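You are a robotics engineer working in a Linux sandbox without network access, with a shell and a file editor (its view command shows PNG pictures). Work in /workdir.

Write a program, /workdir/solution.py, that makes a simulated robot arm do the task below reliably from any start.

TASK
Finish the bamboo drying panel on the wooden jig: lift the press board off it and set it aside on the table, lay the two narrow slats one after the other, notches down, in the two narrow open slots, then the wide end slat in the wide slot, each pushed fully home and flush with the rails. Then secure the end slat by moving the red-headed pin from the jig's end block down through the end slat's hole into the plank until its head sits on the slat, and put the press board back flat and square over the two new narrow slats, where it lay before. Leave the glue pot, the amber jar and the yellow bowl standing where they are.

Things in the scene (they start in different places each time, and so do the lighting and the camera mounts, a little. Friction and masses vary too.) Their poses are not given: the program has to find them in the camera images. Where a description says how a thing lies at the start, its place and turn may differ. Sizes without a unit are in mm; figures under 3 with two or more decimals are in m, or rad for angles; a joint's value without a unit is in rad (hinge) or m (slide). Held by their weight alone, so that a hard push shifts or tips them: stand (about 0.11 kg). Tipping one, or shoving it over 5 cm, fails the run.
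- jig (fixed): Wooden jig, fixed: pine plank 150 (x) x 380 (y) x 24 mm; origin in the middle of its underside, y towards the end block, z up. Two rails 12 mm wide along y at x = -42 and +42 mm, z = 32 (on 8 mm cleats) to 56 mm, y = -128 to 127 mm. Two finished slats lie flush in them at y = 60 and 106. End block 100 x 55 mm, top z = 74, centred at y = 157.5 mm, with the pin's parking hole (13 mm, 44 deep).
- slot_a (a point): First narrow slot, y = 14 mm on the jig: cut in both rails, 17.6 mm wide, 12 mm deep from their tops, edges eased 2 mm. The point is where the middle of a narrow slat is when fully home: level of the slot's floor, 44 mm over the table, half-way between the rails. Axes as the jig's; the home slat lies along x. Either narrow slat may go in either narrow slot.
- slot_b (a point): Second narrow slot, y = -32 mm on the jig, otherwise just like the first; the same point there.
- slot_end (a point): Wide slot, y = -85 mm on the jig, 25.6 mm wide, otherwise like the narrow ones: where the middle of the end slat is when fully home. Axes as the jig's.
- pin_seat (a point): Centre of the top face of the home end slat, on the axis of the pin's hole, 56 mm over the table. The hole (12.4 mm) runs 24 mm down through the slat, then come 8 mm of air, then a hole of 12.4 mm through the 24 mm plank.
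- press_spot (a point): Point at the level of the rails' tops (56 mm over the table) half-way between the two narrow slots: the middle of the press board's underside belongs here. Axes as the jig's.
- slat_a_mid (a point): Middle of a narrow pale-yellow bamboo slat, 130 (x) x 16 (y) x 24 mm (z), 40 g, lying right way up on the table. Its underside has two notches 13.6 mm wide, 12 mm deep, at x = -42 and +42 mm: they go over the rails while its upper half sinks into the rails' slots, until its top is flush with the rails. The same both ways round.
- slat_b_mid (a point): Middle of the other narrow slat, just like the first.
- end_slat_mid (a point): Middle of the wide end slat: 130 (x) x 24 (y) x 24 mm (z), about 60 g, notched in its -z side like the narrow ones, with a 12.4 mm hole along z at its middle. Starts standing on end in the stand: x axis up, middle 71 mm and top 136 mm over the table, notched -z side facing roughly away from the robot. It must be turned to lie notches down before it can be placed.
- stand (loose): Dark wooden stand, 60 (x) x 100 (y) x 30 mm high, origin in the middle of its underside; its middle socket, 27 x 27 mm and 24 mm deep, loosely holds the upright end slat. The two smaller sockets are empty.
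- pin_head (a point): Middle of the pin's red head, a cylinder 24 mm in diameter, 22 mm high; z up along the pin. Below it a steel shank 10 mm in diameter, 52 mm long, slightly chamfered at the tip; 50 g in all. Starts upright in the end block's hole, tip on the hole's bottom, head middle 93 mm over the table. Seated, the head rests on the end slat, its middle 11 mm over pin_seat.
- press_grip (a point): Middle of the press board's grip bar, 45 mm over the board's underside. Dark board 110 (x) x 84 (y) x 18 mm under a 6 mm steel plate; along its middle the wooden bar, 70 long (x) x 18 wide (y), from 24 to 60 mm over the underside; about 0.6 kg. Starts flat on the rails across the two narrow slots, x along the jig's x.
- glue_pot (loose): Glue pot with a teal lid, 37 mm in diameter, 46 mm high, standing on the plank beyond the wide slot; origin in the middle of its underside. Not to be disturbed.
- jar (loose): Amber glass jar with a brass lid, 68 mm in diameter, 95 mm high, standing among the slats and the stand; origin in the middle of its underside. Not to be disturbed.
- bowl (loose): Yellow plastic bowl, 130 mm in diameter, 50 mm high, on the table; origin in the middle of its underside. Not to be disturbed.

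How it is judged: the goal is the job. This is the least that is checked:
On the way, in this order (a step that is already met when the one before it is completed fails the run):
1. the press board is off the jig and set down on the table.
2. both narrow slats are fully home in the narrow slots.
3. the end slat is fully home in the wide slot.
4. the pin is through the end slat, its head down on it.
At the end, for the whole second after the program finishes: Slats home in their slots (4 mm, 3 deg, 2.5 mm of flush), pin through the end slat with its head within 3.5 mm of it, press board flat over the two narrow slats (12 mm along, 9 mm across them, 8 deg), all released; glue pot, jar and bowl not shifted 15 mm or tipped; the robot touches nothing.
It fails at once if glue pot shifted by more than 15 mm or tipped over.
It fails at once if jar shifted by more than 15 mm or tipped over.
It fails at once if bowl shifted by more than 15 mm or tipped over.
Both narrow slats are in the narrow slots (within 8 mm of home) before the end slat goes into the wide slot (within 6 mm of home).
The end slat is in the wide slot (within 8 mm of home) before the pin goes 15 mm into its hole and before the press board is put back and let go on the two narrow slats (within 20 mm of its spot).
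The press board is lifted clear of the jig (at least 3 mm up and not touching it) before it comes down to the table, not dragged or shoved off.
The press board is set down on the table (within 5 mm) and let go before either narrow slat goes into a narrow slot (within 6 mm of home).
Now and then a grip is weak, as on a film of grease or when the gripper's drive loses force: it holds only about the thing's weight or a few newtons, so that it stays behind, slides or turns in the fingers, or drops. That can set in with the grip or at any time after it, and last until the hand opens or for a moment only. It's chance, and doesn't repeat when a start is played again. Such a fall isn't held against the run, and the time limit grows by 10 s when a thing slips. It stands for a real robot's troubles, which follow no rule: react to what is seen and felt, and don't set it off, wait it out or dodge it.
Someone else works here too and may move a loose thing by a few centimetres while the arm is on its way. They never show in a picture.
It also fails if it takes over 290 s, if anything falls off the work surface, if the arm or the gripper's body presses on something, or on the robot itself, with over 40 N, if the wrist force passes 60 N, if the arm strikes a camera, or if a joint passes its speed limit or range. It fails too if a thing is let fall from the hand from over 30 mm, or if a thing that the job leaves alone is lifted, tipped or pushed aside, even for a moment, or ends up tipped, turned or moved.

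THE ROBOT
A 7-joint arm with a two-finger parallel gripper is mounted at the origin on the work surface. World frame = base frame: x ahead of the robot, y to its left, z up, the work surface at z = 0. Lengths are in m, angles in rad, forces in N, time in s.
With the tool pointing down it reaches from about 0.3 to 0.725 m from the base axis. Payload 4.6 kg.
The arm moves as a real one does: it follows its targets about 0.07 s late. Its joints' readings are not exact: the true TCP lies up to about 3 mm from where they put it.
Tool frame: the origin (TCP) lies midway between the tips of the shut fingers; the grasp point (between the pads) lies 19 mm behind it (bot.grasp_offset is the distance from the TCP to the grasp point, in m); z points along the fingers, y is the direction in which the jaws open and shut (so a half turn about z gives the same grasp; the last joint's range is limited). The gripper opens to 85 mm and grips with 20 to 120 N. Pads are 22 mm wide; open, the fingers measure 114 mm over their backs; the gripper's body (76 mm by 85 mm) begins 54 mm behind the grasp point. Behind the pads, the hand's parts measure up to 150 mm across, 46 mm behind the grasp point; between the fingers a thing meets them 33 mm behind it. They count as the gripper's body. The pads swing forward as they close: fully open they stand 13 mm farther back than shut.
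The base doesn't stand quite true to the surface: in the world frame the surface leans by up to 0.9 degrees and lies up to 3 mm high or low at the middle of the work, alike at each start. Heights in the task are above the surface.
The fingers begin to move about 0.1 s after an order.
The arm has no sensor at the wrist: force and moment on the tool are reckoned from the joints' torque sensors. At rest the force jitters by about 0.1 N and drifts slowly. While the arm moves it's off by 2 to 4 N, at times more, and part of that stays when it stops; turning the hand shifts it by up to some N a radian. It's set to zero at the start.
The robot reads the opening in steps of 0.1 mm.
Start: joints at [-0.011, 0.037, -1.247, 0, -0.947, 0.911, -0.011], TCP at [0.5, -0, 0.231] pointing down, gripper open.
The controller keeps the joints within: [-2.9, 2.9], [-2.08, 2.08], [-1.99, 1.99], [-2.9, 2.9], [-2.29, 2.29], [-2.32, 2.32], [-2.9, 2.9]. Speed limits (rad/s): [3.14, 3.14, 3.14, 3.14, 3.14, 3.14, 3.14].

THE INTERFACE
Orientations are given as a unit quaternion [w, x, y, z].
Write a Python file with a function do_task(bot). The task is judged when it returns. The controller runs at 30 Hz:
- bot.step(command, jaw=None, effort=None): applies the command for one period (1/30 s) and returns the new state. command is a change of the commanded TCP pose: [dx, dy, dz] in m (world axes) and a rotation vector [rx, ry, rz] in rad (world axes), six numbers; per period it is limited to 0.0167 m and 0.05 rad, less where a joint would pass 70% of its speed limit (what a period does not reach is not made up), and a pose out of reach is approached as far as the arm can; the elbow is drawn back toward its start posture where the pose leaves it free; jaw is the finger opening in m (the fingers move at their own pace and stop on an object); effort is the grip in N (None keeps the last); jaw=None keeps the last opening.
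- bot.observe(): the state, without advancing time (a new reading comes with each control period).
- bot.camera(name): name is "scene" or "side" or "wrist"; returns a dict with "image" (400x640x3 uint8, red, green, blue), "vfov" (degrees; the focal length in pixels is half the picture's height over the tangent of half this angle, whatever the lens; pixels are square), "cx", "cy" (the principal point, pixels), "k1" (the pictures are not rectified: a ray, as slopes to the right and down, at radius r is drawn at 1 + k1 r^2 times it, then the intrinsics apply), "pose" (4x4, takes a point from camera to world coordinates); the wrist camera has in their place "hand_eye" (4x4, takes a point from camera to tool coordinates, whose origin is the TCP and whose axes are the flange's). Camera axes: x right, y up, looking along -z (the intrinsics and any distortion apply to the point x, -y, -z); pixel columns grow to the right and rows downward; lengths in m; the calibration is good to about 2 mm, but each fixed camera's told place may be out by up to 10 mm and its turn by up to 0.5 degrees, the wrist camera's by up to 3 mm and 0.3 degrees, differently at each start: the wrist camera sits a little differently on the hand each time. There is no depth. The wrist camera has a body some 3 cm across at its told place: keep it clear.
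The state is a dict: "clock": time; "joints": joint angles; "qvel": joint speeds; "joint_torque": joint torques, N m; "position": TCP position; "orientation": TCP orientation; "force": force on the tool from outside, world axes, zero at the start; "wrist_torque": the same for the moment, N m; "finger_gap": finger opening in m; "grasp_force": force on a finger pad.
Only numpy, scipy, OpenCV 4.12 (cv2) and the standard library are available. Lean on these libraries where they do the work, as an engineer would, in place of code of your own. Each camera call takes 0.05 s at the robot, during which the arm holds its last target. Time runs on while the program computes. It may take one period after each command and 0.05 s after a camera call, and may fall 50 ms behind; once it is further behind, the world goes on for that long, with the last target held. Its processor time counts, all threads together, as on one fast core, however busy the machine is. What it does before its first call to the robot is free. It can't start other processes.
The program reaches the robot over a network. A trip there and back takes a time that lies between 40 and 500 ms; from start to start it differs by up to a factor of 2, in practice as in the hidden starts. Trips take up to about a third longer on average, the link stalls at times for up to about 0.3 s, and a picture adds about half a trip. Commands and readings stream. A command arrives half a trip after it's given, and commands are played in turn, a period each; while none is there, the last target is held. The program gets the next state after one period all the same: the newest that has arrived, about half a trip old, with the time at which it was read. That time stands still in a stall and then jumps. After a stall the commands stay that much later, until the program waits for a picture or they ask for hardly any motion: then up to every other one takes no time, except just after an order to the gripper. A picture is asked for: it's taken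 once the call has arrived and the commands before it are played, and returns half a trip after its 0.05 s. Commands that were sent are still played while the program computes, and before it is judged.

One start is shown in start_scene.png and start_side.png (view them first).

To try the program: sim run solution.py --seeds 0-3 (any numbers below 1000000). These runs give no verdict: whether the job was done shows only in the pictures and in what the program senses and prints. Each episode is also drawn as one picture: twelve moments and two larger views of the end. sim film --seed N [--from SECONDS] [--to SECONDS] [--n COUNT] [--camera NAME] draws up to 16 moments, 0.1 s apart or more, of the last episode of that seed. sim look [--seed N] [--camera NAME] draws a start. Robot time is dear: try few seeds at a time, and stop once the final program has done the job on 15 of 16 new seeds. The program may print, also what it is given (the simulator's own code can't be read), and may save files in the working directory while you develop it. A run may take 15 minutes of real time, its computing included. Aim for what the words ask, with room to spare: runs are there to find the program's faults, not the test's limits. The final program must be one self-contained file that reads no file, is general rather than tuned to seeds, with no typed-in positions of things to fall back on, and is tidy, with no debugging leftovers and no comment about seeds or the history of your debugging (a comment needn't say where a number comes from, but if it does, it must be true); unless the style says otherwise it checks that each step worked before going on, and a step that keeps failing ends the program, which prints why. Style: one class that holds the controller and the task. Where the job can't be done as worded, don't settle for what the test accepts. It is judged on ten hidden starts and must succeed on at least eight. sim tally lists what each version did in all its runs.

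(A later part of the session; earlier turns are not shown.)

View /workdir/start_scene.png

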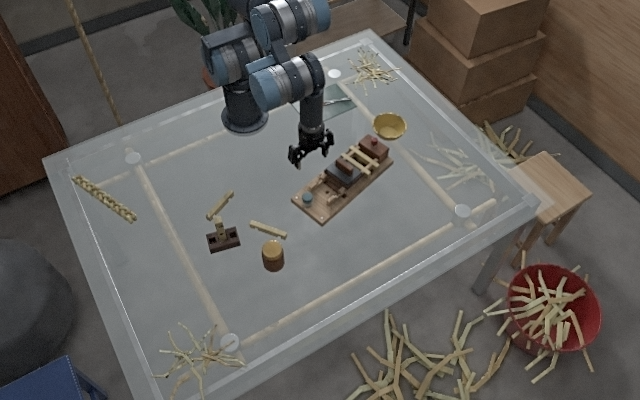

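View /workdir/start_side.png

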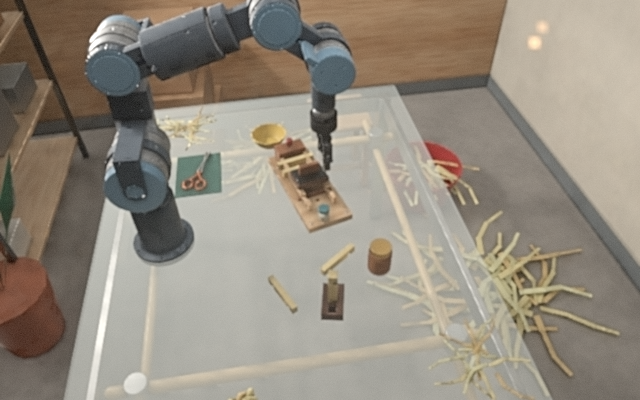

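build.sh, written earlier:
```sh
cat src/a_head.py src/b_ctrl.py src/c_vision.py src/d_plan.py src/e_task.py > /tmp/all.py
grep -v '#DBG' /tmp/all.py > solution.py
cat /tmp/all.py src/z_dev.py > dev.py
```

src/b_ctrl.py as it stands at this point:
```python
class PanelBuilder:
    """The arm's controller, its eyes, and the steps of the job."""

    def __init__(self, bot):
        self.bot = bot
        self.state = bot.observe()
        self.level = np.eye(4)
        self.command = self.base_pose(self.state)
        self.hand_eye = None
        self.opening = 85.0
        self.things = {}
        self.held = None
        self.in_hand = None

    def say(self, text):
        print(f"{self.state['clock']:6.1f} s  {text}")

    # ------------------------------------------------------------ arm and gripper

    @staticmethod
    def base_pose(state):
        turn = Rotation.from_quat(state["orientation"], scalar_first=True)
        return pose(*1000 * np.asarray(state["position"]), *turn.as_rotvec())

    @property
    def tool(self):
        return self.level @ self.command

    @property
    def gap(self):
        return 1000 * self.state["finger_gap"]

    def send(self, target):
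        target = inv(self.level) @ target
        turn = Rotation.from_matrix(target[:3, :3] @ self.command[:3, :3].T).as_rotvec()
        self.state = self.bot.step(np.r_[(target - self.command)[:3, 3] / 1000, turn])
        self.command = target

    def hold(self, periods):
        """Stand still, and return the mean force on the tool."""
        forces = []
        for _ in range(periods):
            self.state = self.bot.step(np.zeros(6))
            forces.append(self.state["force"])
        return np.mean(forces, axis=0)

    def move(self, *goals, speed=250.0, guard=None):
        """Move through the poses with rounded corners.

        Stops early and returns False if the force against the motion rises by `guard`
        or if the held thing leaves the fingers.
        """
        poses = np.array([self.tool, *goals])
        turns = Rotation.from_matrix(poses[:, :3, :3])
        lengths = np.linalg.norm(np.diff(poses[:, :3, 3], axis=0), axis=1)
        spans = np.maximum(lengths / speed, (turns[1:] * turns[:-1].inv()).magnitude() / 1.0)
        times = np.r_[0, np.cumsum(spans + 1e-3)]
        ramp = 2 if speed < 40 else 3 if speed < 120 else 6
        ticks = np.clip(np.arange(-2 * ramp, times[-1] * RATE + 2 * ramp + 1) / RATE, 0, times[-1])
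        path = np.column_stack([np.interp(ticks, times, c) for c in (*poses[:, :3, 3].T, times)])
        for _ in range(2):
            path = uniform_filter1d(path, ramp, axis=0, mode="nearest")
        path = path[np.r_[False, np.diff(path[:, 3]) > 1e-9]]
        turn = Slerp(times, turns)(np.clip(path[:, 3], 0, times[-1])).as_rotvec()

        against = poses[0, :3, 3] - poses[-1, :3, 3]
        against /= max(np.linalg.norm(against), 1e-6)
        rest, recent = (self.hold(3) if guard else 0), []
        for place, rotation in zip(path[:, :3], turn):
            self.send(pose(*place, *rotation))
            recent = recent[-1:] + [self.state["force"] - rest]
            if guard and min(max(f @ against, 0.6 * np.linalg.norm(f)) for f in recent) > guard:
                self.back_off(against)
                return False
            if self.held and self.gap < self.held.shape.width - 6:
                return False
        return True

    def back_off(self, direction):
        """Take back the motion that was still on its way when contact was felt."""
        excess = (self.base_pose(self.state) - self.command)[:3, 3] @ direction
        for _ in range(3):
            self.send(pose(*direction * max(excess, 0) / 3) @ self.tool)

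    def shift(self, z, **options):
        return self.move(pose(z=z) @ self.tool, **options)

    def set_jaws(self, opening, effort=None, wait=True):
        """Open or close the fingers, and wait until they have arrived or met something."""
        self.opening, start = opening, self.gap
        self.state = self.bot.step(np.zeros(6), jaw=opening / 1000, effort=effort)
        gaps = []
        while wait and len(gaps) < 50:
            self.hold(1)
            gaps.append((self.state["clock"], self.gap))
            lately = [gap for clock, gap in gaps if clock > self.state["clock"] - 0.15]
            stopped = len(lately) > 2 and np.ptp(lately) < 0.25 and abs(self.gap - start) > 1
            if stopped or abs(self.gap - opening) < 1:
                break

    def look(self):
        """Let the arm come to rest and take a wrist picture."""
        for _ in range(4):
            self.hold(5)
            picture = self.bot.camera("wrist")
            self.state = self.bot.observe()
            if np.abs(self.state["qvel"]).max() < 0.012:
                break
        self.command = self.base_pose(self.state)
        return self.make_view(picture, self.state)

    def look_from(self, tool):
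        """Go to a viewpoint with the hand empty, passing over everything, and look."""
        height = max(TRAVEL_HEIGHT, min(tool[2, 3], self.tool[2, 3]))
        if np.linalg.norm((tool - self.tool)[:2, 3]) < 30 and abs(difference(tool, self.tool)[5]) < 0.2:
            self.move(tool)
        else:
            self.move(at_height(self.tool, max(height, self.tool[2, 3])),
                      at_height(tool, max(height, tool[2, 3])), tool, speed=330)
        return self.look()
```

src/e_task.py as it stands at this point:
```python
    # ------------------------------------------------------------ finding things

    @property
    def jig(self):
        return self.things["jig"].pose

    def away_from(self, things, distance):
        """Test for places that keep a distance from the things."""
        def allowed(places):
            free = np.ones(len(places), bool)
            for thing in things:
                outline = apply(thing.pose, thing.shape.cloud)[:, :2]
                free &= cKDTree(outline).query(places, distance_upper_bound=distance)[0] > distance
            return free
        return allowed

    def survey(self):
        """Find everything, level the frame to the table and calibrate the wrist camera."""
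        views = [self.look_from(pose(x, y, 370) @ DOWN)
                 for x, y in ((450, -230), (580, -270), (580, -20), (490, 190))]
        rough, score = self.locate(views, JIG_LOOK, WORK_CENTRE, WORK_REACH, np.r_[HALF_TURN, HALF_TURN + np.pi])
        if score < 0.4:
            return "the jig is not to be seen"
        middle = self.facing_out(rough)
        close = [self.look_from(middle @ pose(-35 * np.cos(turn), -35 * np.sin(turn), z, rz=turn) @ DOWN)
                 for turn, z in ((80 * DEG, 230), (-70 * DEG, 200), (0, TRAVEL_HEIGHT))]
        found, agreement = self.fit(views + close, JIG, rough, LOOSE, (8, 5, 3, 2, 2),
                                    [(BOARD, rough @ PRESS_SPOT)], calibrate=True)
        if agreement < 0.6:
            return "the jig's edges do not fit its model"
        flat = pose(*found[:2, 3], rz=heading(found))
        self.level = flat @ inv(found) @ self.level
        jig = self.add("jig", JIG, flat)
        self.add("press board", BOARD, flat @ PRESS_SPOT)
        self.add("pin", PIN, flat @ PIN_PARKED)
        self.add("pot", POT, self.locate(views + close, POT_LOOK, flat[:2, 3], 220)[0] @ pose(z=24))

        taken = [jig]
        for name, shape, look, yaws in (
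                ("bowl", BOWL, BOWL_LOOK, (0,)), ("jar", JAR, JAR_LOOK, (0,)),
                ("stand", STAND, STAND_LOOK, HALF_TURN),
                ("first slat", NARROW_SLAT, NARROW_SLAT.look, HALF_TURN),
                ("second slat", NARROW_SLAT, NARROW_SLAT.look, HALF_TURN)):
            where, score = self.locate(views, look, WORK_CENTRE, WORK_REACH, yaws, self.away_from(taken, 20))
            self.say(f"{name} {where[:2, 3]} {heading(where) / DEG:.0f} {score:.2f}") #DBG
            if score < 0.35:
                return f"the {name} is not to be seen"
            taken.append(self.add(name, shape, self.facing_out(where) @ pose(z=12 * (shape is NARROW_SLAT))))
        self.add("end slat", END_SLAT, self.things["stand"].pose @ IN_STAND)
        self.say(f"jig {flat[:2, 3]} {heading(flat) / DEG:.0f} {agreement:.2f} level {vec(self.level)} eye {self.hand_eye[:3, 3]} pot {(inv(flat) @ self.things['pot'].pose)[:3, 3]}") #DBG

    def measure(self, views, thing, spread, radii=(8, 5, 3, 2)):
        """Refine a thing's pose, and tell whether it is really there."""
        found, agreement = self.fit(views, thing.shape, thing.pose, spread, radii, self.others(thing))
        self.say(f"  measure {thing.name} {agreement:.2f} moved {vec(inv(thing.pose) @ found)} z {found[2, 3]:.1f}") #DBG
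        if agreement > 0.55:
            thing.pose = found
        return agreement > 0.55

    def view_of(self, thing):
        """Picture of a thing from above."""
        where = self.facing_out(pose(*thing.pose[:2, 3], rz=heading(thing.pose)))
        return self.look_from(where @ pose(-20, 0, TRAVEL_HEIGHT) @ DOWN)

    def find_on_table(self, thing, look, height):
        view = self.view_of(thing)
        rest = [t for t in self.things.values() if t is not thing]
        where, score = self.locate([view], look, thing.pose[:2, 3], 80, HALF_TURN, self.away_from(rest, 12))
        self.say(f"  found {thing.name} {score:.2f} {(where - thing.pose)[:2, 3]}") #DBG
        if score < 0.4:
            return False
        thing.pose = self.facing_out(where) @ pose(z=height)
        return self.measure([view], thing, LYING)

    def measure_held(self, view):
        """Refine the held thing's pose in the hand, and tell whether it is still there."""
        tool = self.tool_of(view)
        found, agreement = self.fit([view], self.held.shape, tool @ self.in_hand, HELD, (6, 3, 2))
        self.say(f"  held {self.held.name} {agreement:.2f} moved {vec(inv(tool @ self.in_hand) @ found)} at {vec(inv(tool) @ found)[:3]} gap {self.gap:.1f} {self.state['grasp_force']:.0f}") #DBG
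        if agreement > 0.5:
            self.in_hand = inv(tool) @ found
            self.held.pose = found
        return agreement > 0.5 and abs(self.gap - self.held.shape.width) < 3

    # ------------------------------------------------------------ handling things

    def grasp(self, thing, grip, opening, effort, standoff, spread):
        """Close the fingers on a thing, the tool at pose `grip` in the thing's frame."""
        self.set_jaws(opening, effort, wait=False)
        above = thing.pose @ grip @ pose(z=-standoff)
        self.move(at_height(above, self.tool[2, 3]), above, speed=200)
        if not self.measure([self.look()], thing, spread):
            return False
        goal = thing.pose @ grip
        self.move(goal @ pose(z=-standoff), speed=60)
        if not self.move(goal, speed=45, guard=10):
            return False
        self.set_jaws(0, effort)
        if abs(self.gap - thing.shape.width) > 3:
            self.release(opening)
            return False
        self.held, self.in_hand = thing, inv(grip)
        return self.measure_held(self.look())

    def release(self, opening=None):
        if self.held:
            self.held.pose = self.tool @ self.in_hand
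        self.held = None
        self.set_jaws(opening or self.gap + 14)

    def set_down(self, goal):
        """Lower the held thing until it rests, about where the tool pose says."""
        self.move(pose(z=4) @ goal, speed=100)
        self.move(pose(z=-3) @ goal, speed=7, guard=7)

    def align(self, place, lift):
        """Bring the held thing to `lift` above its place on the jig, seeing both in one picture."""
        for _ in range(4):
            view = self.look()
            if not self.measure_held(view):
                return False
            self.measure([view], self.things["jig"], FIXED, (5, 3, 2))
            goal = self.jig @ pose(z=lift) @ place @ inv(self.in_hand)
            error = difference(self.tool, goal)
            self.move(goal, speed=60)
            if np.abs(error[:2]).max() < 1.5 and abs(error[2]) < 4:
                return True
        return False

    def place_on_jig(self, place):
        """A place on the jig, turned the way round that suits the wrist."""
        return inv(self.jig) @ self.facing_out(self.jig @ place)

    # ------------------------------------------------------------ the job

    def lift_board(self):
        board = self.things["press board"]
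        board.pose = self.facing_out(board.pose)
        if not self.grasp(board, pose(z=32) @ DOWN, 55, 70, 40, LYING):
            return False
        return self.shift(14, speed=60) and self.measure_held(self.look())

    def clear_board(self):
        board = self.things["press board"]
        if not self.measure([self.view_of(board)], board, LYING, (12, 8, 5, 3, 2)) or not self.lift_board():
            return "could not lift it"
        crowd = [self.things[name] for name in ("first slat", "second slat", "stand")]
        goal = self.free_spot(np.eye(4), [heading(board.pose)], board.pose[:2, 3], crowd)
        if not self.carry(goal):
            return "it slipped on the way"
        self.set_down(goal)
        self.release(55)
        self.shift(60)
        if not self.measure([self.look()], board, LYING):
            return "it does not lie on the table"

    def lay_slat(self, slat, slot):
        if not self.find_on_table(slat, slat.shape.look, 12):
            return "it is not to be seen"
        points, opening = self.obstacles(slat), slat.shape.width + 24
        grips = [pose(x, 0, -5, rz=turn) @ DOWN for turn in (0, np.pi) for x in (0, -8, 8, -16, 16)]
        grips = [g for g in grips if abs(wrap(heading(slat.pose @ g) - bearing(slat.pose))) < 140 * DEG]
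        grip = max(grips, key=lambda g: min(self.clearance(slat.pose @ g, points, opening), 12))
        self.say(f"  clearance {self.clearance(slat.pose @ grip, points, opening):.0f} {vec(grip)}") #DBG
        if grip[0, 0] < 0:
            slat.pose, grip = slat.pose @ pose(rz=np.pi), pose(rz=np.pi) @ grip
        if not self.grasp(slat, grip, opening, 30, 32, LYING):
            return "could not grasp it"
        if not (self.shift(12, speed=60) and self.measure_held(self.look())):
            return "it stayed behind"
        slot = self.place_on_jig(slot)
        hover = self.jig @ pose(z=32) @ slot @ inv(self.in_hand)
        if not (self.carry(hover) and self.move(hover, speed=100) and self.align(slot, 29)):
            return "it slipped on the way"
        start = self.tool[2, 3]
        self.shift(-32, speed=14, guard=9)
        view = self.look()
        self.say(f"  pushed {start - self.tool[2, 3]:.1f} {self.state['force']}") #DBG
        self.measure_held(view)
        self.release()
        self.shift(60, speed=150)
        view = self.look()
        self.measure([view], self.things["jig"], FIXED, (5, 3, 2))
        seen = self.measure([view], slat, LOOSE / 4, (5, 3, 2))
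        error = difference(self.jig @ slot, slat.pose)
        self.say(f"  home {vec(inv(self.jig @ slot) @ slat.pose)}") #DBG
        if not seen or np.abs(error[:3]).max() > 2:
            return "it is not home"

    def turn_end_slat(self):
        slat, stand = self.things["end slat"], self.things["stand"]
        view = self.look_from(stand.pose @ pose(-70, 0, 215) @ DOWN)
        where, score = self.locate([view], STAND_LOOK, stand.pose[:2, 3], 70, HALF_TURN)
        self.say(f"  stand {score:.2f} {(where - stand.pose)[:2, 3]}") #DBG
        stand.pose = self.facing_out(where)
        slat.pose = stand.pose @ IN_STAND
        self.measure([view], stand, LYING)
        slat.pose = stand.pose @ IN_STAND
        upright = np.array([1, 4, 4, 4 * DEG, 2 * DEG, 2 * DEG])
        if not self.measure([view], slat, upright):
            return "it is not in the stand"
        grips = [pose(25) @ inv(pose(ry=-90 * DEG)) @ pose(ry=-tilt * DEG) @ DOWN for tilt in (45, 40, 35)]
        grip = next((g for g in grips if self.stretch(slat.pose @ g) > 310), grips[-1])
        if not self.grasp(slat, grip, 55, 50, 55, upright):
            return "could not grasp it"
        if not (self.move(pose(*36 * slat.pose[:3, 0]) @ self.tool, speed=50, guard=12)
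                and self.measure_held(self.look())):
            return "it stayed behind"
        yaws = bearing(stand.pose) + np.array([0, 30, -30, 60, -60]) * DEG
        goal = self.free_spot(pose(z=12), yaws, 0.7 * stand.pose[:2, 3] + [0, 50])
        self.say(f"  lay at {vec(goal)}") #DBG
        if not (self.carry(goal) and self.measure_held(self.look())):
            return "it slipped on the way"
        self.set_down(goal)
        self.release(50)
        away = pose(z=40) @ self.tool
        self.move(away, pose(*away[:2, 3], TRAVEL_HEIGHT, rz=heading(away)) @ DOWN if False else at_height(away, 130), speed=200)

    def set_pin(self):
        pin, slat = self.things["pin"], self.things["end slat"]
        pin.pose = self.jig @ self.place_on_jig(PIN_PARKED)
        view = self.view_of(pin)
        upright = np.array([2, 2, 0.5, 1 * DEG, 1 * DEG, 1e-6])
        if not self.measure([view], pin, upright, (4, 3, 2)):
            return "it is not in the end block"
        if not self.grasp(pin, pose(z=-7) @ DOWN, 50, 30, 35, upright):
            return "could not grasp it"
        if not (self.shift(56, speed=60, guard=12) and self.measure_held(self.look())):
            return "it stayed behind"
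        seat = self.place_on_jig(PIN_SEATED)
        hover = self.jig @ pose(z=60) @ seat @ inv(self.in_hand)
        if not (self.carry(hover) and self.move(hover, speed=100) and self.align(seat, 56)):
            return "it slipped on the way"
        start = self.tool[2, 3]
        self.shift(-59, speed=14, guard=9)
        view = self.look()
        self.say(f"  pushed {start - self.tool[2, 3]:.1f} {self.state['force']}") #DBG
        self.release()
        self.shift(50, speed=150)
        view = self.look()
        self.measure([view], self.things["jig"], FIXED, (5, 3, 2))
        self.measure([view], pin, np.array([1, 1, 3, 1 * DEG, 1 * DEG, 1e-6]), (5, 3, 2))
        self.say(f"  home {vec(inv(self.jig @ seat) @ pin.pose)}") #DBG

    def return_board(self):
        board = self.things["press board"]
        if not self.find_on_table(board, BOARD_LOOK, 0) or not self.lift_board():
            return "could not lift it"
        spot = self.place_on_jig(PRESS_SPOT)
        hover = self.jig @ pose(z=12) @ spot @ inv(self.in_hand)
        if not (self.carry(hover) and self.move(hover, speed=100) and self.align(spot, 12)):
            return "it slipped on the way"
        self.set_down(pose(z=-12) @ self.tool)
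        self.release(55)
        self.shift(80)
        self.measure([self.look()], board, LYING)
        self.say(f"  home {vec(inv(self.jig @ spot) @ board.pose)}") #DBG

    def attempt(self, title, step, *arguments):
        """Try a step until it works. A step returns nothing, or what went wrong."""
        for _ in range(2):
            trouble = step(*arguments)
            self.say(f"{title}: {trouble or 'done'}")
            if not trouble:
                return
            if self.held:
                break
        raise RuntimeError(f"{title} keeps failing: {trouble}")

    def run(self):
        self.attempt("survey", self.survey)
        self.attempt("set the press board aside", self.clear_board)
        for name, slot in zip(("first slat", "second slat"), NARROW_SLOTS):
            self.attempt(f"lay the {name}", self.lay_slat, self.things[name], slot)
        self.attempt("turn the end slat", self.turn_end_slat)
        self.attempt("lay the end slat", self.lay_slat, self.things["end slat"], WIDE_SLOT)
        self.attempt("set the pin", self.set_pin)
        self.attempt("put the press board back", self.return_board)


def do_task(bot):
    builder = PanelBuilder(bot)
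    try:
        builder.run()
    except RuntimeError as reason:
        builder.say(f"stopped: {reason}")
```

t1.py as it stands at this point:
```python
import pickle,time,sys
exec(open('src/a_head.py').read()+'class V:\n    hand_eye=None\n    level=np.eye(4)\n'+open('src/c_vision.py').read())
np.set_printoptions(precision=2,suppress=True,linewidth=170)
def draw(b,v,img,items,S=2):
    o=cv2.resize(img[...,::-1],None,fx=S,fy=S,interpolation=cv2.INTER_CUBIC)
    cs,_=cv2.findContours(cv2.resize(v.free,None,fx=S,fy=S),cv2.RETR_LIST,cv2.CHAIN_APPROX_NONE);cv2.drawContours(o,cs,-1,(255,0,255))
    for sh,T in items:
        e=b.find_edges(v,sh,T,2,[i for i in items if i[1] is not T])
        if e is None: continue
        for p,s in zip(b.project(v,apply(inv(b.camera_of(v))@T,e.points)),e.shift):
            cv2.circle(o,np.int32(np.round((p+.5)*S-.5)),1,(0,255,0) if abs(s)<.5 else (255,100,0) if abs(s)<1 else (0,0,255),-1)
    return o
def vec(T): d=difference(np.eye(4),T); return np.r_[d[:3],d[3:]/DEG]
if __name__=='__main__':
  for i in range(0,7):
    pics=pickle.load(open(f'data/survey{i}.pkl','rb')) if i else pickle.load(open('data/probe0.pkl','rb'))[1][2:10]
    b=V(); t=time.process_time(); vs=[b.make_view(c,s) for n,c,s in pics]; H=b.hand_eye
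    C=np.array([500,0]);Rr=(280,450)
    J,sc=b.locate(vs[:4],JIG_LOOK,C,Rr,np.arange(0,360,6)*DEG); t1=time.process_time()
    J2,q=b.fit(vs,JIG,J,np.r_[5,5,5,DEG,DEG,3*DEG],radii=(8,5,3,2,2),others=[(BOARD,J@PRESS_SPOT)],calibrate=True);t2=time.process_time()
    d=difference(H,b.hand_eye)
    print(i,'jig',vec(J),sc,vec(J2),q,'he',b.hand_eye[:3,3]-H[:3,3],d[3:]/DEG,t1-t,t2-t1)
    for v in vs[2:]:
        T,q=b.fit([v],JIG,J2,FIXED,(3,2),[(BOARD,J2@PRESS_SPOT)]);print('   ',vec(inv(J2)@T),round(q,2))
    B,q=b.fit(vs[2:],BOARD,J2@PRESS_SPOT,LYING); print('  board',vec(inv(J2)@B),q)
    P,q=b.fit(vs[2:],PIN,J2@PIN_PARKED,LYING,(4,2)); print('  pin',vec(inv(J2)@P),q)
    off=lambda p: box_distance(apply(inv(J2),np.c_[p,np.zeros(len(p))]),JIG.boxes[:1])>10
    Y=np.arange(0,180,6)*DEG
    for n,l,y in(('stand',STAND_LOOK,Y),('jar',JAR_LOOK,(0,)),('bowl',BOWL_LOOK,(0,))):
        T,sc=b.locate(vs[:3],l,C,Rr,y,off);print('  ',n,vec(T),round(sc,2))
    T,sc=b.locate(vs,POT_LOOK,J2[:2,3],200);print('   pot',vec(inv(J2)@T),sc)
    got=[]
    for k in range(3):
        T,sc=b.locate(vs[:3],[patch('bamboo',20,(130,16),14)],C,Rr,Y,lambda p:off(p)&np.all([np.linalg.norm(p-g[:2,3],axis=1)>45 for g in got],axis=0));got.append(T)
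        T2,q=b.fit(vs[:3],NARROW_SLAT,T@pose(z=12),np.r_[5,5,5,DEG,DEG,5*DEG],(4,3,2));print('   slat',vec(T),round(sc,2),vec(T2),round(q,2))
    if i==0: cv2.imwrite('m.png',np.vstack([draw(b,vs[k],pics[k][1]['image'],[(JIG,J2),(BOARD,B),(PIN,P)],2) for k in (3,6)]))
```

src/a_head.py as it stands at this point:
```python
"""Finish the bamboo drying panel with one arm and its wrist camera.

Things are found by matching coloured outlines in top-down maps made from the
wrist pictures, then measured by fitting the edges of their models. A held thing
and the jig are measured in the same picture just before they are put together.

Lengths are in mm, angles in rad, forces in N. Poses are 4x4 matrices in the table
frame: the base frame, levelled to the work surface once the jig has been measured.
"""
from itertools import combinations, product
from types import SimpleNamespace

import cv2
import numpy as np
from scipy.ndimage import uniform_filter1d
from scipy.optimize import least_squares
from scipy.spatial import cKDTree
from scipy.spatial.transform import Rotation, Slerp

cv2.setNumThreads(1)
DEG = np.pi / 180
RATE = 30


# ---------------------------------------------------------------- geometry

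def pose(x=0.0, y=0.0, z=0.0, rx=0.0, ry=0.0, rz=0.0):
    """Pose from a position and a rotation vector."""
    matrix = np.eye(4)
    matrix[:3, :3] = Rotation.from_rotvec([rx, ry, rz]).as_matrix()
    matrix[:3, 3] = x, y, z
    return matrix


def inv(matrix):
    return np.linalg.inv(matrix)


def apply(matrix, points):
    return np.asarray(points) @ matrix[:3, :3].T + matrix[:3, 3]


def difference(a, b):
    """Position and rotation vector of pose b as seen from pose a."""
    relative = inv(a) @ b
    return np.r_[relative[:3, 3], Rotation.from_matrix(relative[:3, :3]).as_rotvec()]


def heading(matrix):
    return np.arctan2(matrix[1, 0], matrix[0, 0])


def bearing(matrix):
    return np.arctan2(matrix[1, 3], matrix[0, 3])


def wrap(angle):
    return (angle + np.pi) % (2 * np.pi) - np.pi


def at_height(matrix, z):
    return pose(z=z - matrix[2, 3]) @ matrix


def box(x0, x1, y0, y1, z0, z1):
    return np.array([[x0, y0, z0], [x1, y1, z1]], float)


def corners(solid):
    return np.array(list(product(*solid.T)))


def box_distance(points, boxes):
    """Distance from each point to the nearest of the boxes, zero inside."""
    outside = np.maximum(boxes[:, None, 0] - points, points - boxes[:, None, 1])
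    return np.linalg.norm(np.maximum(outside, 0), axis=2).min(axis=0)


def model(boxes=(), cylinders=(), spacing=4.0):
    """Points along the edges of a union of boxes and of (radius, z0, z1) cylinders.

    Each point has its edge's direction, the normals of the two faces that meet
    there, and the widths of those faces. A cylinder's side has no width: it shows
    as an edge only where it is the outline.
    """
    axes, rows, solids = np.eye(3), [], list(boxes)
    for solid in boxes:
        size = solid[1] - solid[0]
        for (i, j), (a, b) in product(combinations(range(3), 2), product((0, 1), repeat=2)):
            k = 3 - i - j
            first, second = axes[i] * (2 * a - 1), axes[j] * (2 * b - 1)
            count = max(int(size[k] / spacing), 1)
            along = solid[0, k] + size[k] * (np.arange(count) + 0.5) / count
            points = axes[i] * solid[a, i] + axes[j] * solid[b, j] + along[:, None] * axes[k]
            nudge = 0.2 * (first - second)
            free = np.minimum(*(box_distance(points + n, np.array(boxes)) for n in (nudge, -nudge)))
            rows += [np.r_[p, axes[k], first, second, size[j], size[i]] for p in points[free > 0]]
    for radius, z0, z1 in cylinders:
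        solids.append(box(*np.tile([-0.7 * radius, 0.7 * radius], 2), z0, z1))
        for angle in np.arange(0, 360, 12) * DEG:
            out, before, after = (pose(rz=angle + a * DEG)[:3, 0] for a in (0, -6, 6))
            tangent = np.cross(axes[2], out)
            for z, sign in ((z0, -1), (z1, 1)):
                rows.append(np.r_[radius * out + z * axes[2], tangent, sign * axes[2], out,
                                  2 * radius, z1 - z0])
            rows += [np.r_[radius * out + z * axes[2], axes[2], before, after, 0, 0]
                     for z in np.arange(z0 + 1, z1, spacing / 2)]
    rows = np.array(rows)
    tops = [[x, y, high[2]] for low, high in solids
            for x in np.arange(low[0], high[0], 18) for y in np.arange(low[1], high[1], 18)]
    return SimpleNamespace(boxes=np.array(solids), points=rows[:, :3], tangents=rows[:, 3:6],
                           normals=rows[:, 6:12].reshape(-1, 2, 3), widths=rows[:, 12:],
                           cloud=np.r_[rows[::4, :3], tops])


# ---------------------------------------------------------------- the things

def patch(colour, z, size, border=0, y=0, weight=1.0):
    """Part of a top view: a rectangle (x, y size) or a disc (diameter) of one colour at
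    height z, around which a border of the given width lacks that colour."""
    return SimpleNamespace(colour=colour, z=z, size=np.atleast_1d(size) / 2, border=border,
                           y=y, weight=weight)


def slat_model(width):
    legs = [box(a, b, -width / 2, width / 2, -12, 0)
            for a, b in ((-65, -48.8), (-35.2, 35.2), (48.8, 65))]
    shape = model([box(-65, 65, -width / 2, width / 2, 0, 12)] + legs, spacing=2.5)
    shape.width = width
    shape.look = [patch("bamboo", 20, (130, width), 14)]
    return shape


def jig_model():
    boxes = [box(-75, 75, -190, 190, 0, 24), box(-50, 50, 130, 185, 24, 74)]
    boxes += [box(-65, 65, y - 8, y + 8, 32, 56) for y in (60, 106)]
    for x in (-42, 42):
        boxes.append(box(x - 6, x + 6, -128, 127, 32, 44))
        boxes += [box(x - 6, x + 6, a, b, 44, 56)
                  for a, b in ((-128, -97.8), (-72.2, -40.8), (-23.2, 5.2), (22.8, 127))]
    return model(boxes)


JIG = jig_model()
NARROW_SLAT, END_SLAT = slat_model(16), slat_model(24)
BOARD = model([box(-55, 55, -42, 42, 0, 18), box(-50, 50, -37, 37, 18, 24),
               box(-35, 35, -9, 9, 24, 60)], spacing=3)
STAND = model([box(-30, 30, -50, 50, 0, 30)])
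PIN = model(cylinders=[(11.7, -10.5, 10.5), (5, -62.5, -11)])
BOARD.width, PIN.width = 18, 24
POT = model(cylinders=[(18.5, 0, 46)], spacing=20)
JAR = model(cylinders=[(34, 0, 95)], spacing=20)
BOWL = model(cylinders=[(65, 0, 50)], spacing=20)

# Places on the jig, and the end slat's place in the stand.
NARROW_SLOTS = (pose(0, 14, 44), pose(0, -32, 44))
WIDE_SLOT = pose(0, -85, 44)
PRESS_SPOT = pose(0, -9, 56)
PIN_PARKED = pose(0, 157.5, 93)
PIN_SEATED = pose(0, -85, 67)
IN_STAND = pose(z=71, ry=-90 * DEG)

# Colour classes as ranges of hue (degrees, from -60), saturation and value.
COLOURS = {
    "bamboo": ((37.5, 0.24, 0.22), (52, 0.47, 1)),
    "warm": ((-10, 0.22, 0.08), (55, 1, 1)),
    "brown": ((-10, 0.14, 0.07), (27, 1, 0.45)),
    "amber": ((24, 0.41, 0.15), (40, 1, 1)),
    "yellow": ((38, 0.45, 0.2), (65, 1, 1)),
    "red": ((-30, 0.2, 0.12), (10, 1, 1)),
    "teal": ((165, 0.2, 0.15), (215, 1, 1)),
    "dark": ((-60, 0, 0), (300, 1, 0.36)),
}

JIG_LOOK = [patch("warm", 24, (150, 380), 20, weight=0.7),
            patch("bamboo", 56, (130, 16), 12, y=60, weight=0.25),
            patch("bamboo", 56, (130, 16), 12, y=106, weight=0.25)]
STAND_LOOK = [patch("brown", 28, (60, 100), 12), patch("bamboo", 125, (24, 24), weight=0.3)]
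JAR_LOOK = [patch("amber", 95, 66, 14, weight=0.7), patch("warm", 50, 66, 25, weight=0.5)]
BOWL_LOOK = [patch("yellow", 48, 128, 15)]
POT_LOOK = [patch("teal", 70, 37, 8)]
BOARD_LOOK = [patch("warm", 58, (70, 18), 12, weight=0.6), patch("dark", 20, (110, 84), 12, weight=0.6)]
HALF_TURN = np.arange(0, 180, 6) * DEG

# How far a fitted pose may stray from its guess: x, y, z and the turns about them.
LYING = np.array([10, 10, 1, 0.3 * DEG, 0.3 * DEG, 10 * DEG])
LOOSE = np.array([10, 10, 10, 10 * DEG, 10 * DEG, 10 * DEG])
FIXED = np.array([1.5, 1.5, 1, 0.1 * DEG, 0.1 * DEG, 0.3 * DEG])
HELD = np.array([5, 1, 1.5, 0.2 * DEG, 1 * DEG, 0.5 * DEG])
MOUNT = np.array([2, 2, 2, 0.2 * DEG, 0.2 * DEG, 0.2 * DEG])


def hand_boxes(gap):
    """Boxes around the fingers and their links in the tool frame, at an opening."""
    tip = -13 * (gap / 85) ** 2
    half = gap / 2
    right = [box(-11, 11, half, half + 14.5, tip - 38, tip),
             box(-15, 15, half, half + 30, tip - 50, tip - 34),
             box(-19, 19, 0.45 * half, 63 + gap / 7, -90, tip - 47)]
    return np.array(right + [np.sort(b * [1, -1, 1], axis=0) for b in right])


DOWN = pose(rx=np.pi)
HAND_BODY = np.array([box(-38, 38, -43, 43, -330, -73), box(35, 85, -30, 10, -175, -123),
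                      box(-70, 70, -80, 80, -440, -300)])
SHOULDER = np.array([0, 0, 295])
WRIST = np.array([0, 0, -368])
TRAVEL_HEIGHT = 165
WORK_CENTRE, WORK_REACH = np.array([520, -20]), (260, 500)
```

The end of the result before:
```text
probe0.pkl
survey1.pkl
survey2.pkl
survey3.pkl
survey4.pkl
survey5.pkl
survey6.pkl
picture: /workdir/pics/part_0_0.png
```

```bash
cd /workdir; python3 - <<'E'
s=open('src/b_ctrl.py').read()
s=s.replace('''def move(self, *goals, speed=250.0, guard=None):
        """Move through the poses with rounded corners.

        Stops early and returns False if the force against the motion rises by `guard`
        or if the held thing leaves the fingers.
        """''','''def move(self, *goals, speed=250.0):
        """Move through the poses with rounded corners. False if the held thing is lost."""''')
i=s.index("        against = poses[0");j=s.index("    def shift(")
s=s[:i]+'''        for place, rotation in zip(path[:, :3], turn):
            self.send(pose(*place, *rotation))
            if self.held and self.gap < self.held.shape.width - 6:
                return False
        return True

    def feel(self, offset, limit, lead=1.6):
        """Move by an offset, stopping when the force rises by `limit`. True if it did.

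        The arm is stiff and its readings come late, so the command is never let run
        more than `lead` ahead of the last reading. That bounds the force of a contact.
        """
        for _ in range(20):
            self.hold(1)
            if np.abs(self.state["qvel"]).max() < 0.012 and self.lag(np.eye(3)).max() < 1:
                break
        start, length = self.tool, np.linalg.norm(offset)
        direction = np.asarray(offset) / length
        rest, slack = self.hold(3), self.lag(direction)
        sent, loads, waited = 0.0, [], 0
        while waited < 45:
            ahead = self.lag(direction) - slack
            if sent >= length and ahead < 0.2:
                return False
            stride = np.clip(min(lead - ahead, length - sent), 0, lead / 7)
            waited = 0 if stride > 0.02 else waited + 1
            sent += stride
            self.send(pose(*sent * direction) @ start)
            force = self.state["force"] - rest
            loads = loads[-1:] + [max(-force @ direction, 0.6 * np.linalg.norm(force))]
            if min(loads) > limit or loads[-1] > 2 * limit:
                ahead = self.lag(direction) - slack
                self.send(pose(*(sent - max(ahead, 0)) * direction) @ start)
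                return True
        return False

    def lag(self, direction):
        """How far the command is ahead of the last reading along a direction."""
        return direction @ (self.command - self.base_pose(self.state))[:3, 3]

'''+s[j:]
s=s.replace("self.lag(np.eye(3)).max()","np.abs(self.lag(np.eye(3))).max()")
open('src/b_ctrl.py','w').write(s)
s=open('src/e_task.py').read()
s=s.replace("if not self.move(goal, speed=45, guard=10):","if self.feel((goal - self.tool)[:3, 3], 8, lead=3):")
s=s.replace("self.move(pose(z=-3) @ goal, speed=7, guard=7)","self.feel((0, 0, -9), 9)")
s=s.replace("self.shift(-32, speed=14, guard=9)","self.feel((0, 0, -34), 10)")
s=s.replace("self.shift(-59, speed=14, guard=9)","self.feel((0, 0, -61), 10)")
s=s.replace("speed=50, guard=12)","speed=50)").replace("speed=60, guard=12)","speed=60)")
s=s.replace('''found, agreement = self.fit([view], self.held.shape, tool @ self.in_hand, HELD, (6, 3, 2))''','''found, agreement = self.fit([view], self.held.shape, tool @ self.in_hand, HELD, (6, 3, 2))''')
open('src/e_task.py','w').write(s)
s=open('src/a_head.py').read()
s=s.replace("[5, 1, 1.5, 0.2 * DEG, 1 * DEG,","[5, 1, 0.3, 0.2 * DEG, 0.5 * DEG,")
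open('src/a_head.py','w').write(s)
E
cat > src/z_dev.py <<'E'

import pickle, os, traceback, time
np.set_printoptions(precision=1, suppress=True, linewidth=170)
def vec(T):
    d = difference(np.eye(4), T); return np.r_[d[:3], d[3:] / DEG]
class Rec:
    def __init__(s, bot):
        s.bot, s.n = bot, -1
        s.name = f"data/run_{os.urandom(2).hex()}"; s.f = open(s.name + '.pkl', 'wb', buffering=0); s.t = open(s.name + '.txt', 'w', buffering=1); print(s.name)
    def observe(s): return s.bot.observe()
    def step(s, c, **k):
        r = s.bot.step(c, **k); s.f.write(pickle.dumps(('s', (r, s.b.command, k)))); return r
    def camera(s, n):
        c = s.bot.camera(n); b = s.b; s.n += 1
        s.f.write(pickle.dumps(('p', dict(c=c, s=s.bot.observe(), level=b.level, he=b.hand_eye, things={k: t.pose for k, t in b.things.items()}, held=b.held and b.held.name, in_hand=b.in_hand)))); return c
def do_task(bot):
    r = Rec(bot); b = r.b = PanelBuilder(r)
    def say(t):
        line = f"{b.state['clock']:5.1f} #{r.n} {t}"; r.t.write(line + '\n')
        if not t.startswith(' ') or t.startswith('  home'): print(line)
    b.say = say
    try: b.run()
    except Exception: say(traceback.format_exc()[-900:])
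E
cat > lib.py <<'E'
import pickle,sys
exec(open('dev.py').read())
def load(n):
    f=open(f'data/run_{n}.pkl','rb');L=[];P=[]
    while True:
        try:k,v=pickle.load(f)
        except Exception:break
        (L if k=='s' else P).append(v)
    return L,P
SH={'jig':JIG,'press board':BOARD,'pin':PIN,'pot':POT,'bowl':BOWL,'jar':JAR,'stand':STAND,'first slat':NARROW_SLAT,'second slat':NARROW_SLAT,'end slat':END_SLAT}
def restore(p):
    b=PanelBuilder(SimpleNamespace(observe=lambda:p['s']));b.level=p['level'];b.hand_eye=p['he']
    for k,T in p['things'].items():b.add(k,SH[k],T)
    b.held=b.things.get(p['held']);b.in_hand=p['in_hand'];b.say=print
    return b,b.make_view(p['c'],p['s'])
def draw(b,v,img,items,S=2):
    o=cv2.resize(img[...,::-1],None,fx=S,fy=S,interpolation=cv2.INTER_CUBIC)
    for sh,T in items:
        e=b.find_edges(v,sh,T,2,[i for i in items if i[1] is not T])
        if e is None: continue
        for p,s in zip(b.project(v,apply(inv(b.camera_of(v))@T,e.points)),e.shift):
            cv2.circle(o,np.int32(np.round((p+.5)*S-.5)),1,(0,255,0) if abs(s)<.5 else (255,100,0) if abs(s)<1 else (0,0,255),-1)
    return o
def sheet(P,ids,cols=3,S=1,out='m.png'):
    ims=[]
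    for i in ids:
        b,v=restore(P[i])
        if b.held:b.held.pose=b.tool_of(v)@b.in_hand
        o=draw(b,v,P[i]['c']['image'],[(t.shape,t.pose) for t in b.things.values()] if S>1 else [],S);cv2.putText(o,str(i),(5,20),0,.7,(0,0,255),2);ims.append(o)
    while len(ims)%cols:ims.append(ims[0]*0)
    cv2.imwrite(out,np.vstack([np.hstack(ims[i:i+cols]) for i in range(0,len(ims),cols)]))
def trace(L,t0,t1):
    for r,c,k in L:
        if t0<=r['clock']<=t1:print(f"{r['clock']:.2f} cmd {c[2,3]:.2f} z {r['position'][2]*1e3:.2f}",r['force'],f"{r['finger_gap']*1e3:.1f} {r['grasp_force']:.0f}",k or '')
if __name__=='__main__':
    L,P=load(sys.argv[1])
    if sys.argv[2]=='t':trace(L,float(sys.argv[3]),float(sys.argv[4]))
    else:S=int(sys.argv[2]);sheet(P,[int(a) for a in sys.argv[3:]],3 if S==1 else 2,S)
E
sh build.sh; sim run dev.py --seeds 0; cat $(ls -t data/*.txt | head -1)
```

```text
seed 0: ran (52.69 s, 1.22 s of it while the program computed)
  peaks (forces smoothed over 0.04 s; joint_speed as a share of its limit): {'wrist_N': 23.53, 'joint_speed': 0.4}
  printed:
    data/run_54c2
     13.8 #6 bowl [354. 412.] 0 0.45
     13.8 #6 jar [ 418. -388.] 0 0.77
     13.8 #6 stand [ 522. -292.] 151 0.75
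     13.8 #6 first slat [ 518. -138.] 117 0.85
     13.8 #6 second slat [ 366. -274.] 153 0.77
     13.8 #6 jig [486.8 181.5] -17 0.90 level [ 0.   0.1 -6.3  0.7 -0.6 -0. ] eye [  68.9  -13.  -142.3] pot [ -50.  -167.4   24. ]
     13.8 #6 survey: done
     29.6 #11 set the press board aside: done
     50.1 #18   home [ 1.   0.5  3.1 -0.7 -0.5 -0. ]
     50.1 #18 lay the first slat: it is not home
     51.3 #19 lay the first slat: it is not to be seen
     51.3 #19 Traceback (most recent call last):
      File "/workdir/dev.py", line 917, in do_task
        try: b.run()
             ~~~~~^^
      File "/workdir/dev.py", line 883, in run
        self.attempt(f"lay the {name}", self.lay_slat, self.things[name], slot)
        ~~~~~~~~~~~~^^^^^^^^^^^^^^^^^^^^^^^^^^^^^^^^^^^^^^^^^^^^^^^^^^^^^^^^^^^
      File "/workdir/dev.py", line 877, in attempt
        raise RuntimeError(f"{title} keeps failing: {trouble}")
    RuntimeError: lay the first slat keeps failing: it is not to be seen
seed 0 drawn, picture: /workdir/pics/film_9_0.png
1 run
 13.8 #6 bowl [354. 412.] 0 0.45
 13.8 #6 jar [ 418. -388.] 0 0.77
 13.8 #6 stand [ 522. -292.] 151 0.75
 13.8 #6 first slat [ 518. -138.] 117 0.85
 13.8 #6 second slat [ 366. -274.] 153 0.77
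 13.8 #6 jig [486.8 181.5] -17 0.90 level [ 0.   0.1 -6.3  0.7 -0.6 -0. ] eye [  68.9  -13.  -142.3] pot [ -50.  -167.4   24. ]
 13.8 #6 survey: done
 15.3 #7   measure press board 0.89 moved [ 2.9  3.2 -0.7 -0.  -0.2  1.4] z 55.3
 16.5 #8   measure press board 0.80 moved [-0.8  0.1  0.2 -0.3  0.1 -0. ] z 55.5
 22.6 #9   held press board 0.82 moved [ 0.1  1.  -0.1 -0.1 -0.3  0.1] at [ 0.1 -1.  32.1] gap 17.0 68
 23.4 #10   held press board 0.75 moved [-0.  -0.1 -0.1 -0.1 -0.1  0. ] at [ 0.1 -0.9 32.3] gap 16.9 68
 29.6 #11   measure press board 0.73 moved [ 0.7 -0.1 -1.4 -0.3 -0.  -0. ] z -1.3
 29.6 #11 set the press board aside: done
 31.5 #12   found first slat 0.87 [-2.  2.]
 31.5 #12   measure first slat 1.00 moved [ 0.2  0.2 -0.9 -0.  -0.   0.2] z 11.1
 31.5 #12   clearance 50 [  0.   0.  -5. 180.   0.   0.]
 33.2 #13   measure first slat 0.98 moved [ 0.2  0.9 -0.5 -0.   0.  -0.2] z 10.7
 37.9 #14   held first slat 0.78 moved [0.8 0.5 0.  0.  0.1 0.1] at [ 0.8 -0.5 -5. ] gap 15.3 30
 38.8 #15   held first slat 0.94 moved [ 0.3  0.6  0.  -0.   0.1 -0.5] at [ 1.  -1.1 -5.1] gap 15.3 29
 41.8 #16   held first slat 0.77 moved [-0.2 -0.2  0.1  0.   0.1  0.3] at [ 0.8 -0.9 -5.1] gap 15.3 29
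 41.8 #16   measure jig 0.94 moved [0.2 0.4 0.6 0.  0.1 0. ] z 0.6
 48.5 #17   pushed 29.8 [-2.6 -1.4 12.1]
 48.5 #17   held first slat 0.75 moved [ 0.  -0.2  0.   0.   0.1  0.1] at [ 0.9 -0.7 -5.2] gap 15.3 31
 50.1 #18   measure jig 0.93 moved [-0.3 -0.  -0.1  0.   0.   0. ] z 0.5
 50.1 #18   measure first slat 1.00 moved [ 0.1  0.3  3.7 -0.7 -0.5 -0.1] z 47.5
 50.1 #18   home [ 1.   0.5  3.1 -0.7 -0.5 -0. ]
 50.1 #18 lay the first slat: it is not home
 51.3 #19   found first slat 0.37 [-60.  72.]
 51.3 #19 lay the first slat: it is not to be seen
 51.3 #19 Traceback (most recent call last):
  File "/workdir/dev.py", line 917, in do_task
    try: b.run()
         ~~~~~^^
  File "/workdir/dev.py", line 883, in run
    self.attempt(f"lay the {name}", self.lay_slat, self.things[name], slot)
    ~~~~~~~~~~~~^^^^^^^^^^^^^^^^^^^^^^^^^^^^^^^^^^^^^^^^^^^^^^^^^^^^^^^^^^^
  File "/workdir/dev.py", line 877, in attempt
    raise RuntimeError(f"{title} keeps failing: {trouble}")
RuntimeError: lay the first slat keeps failing: it is not to be seen
```

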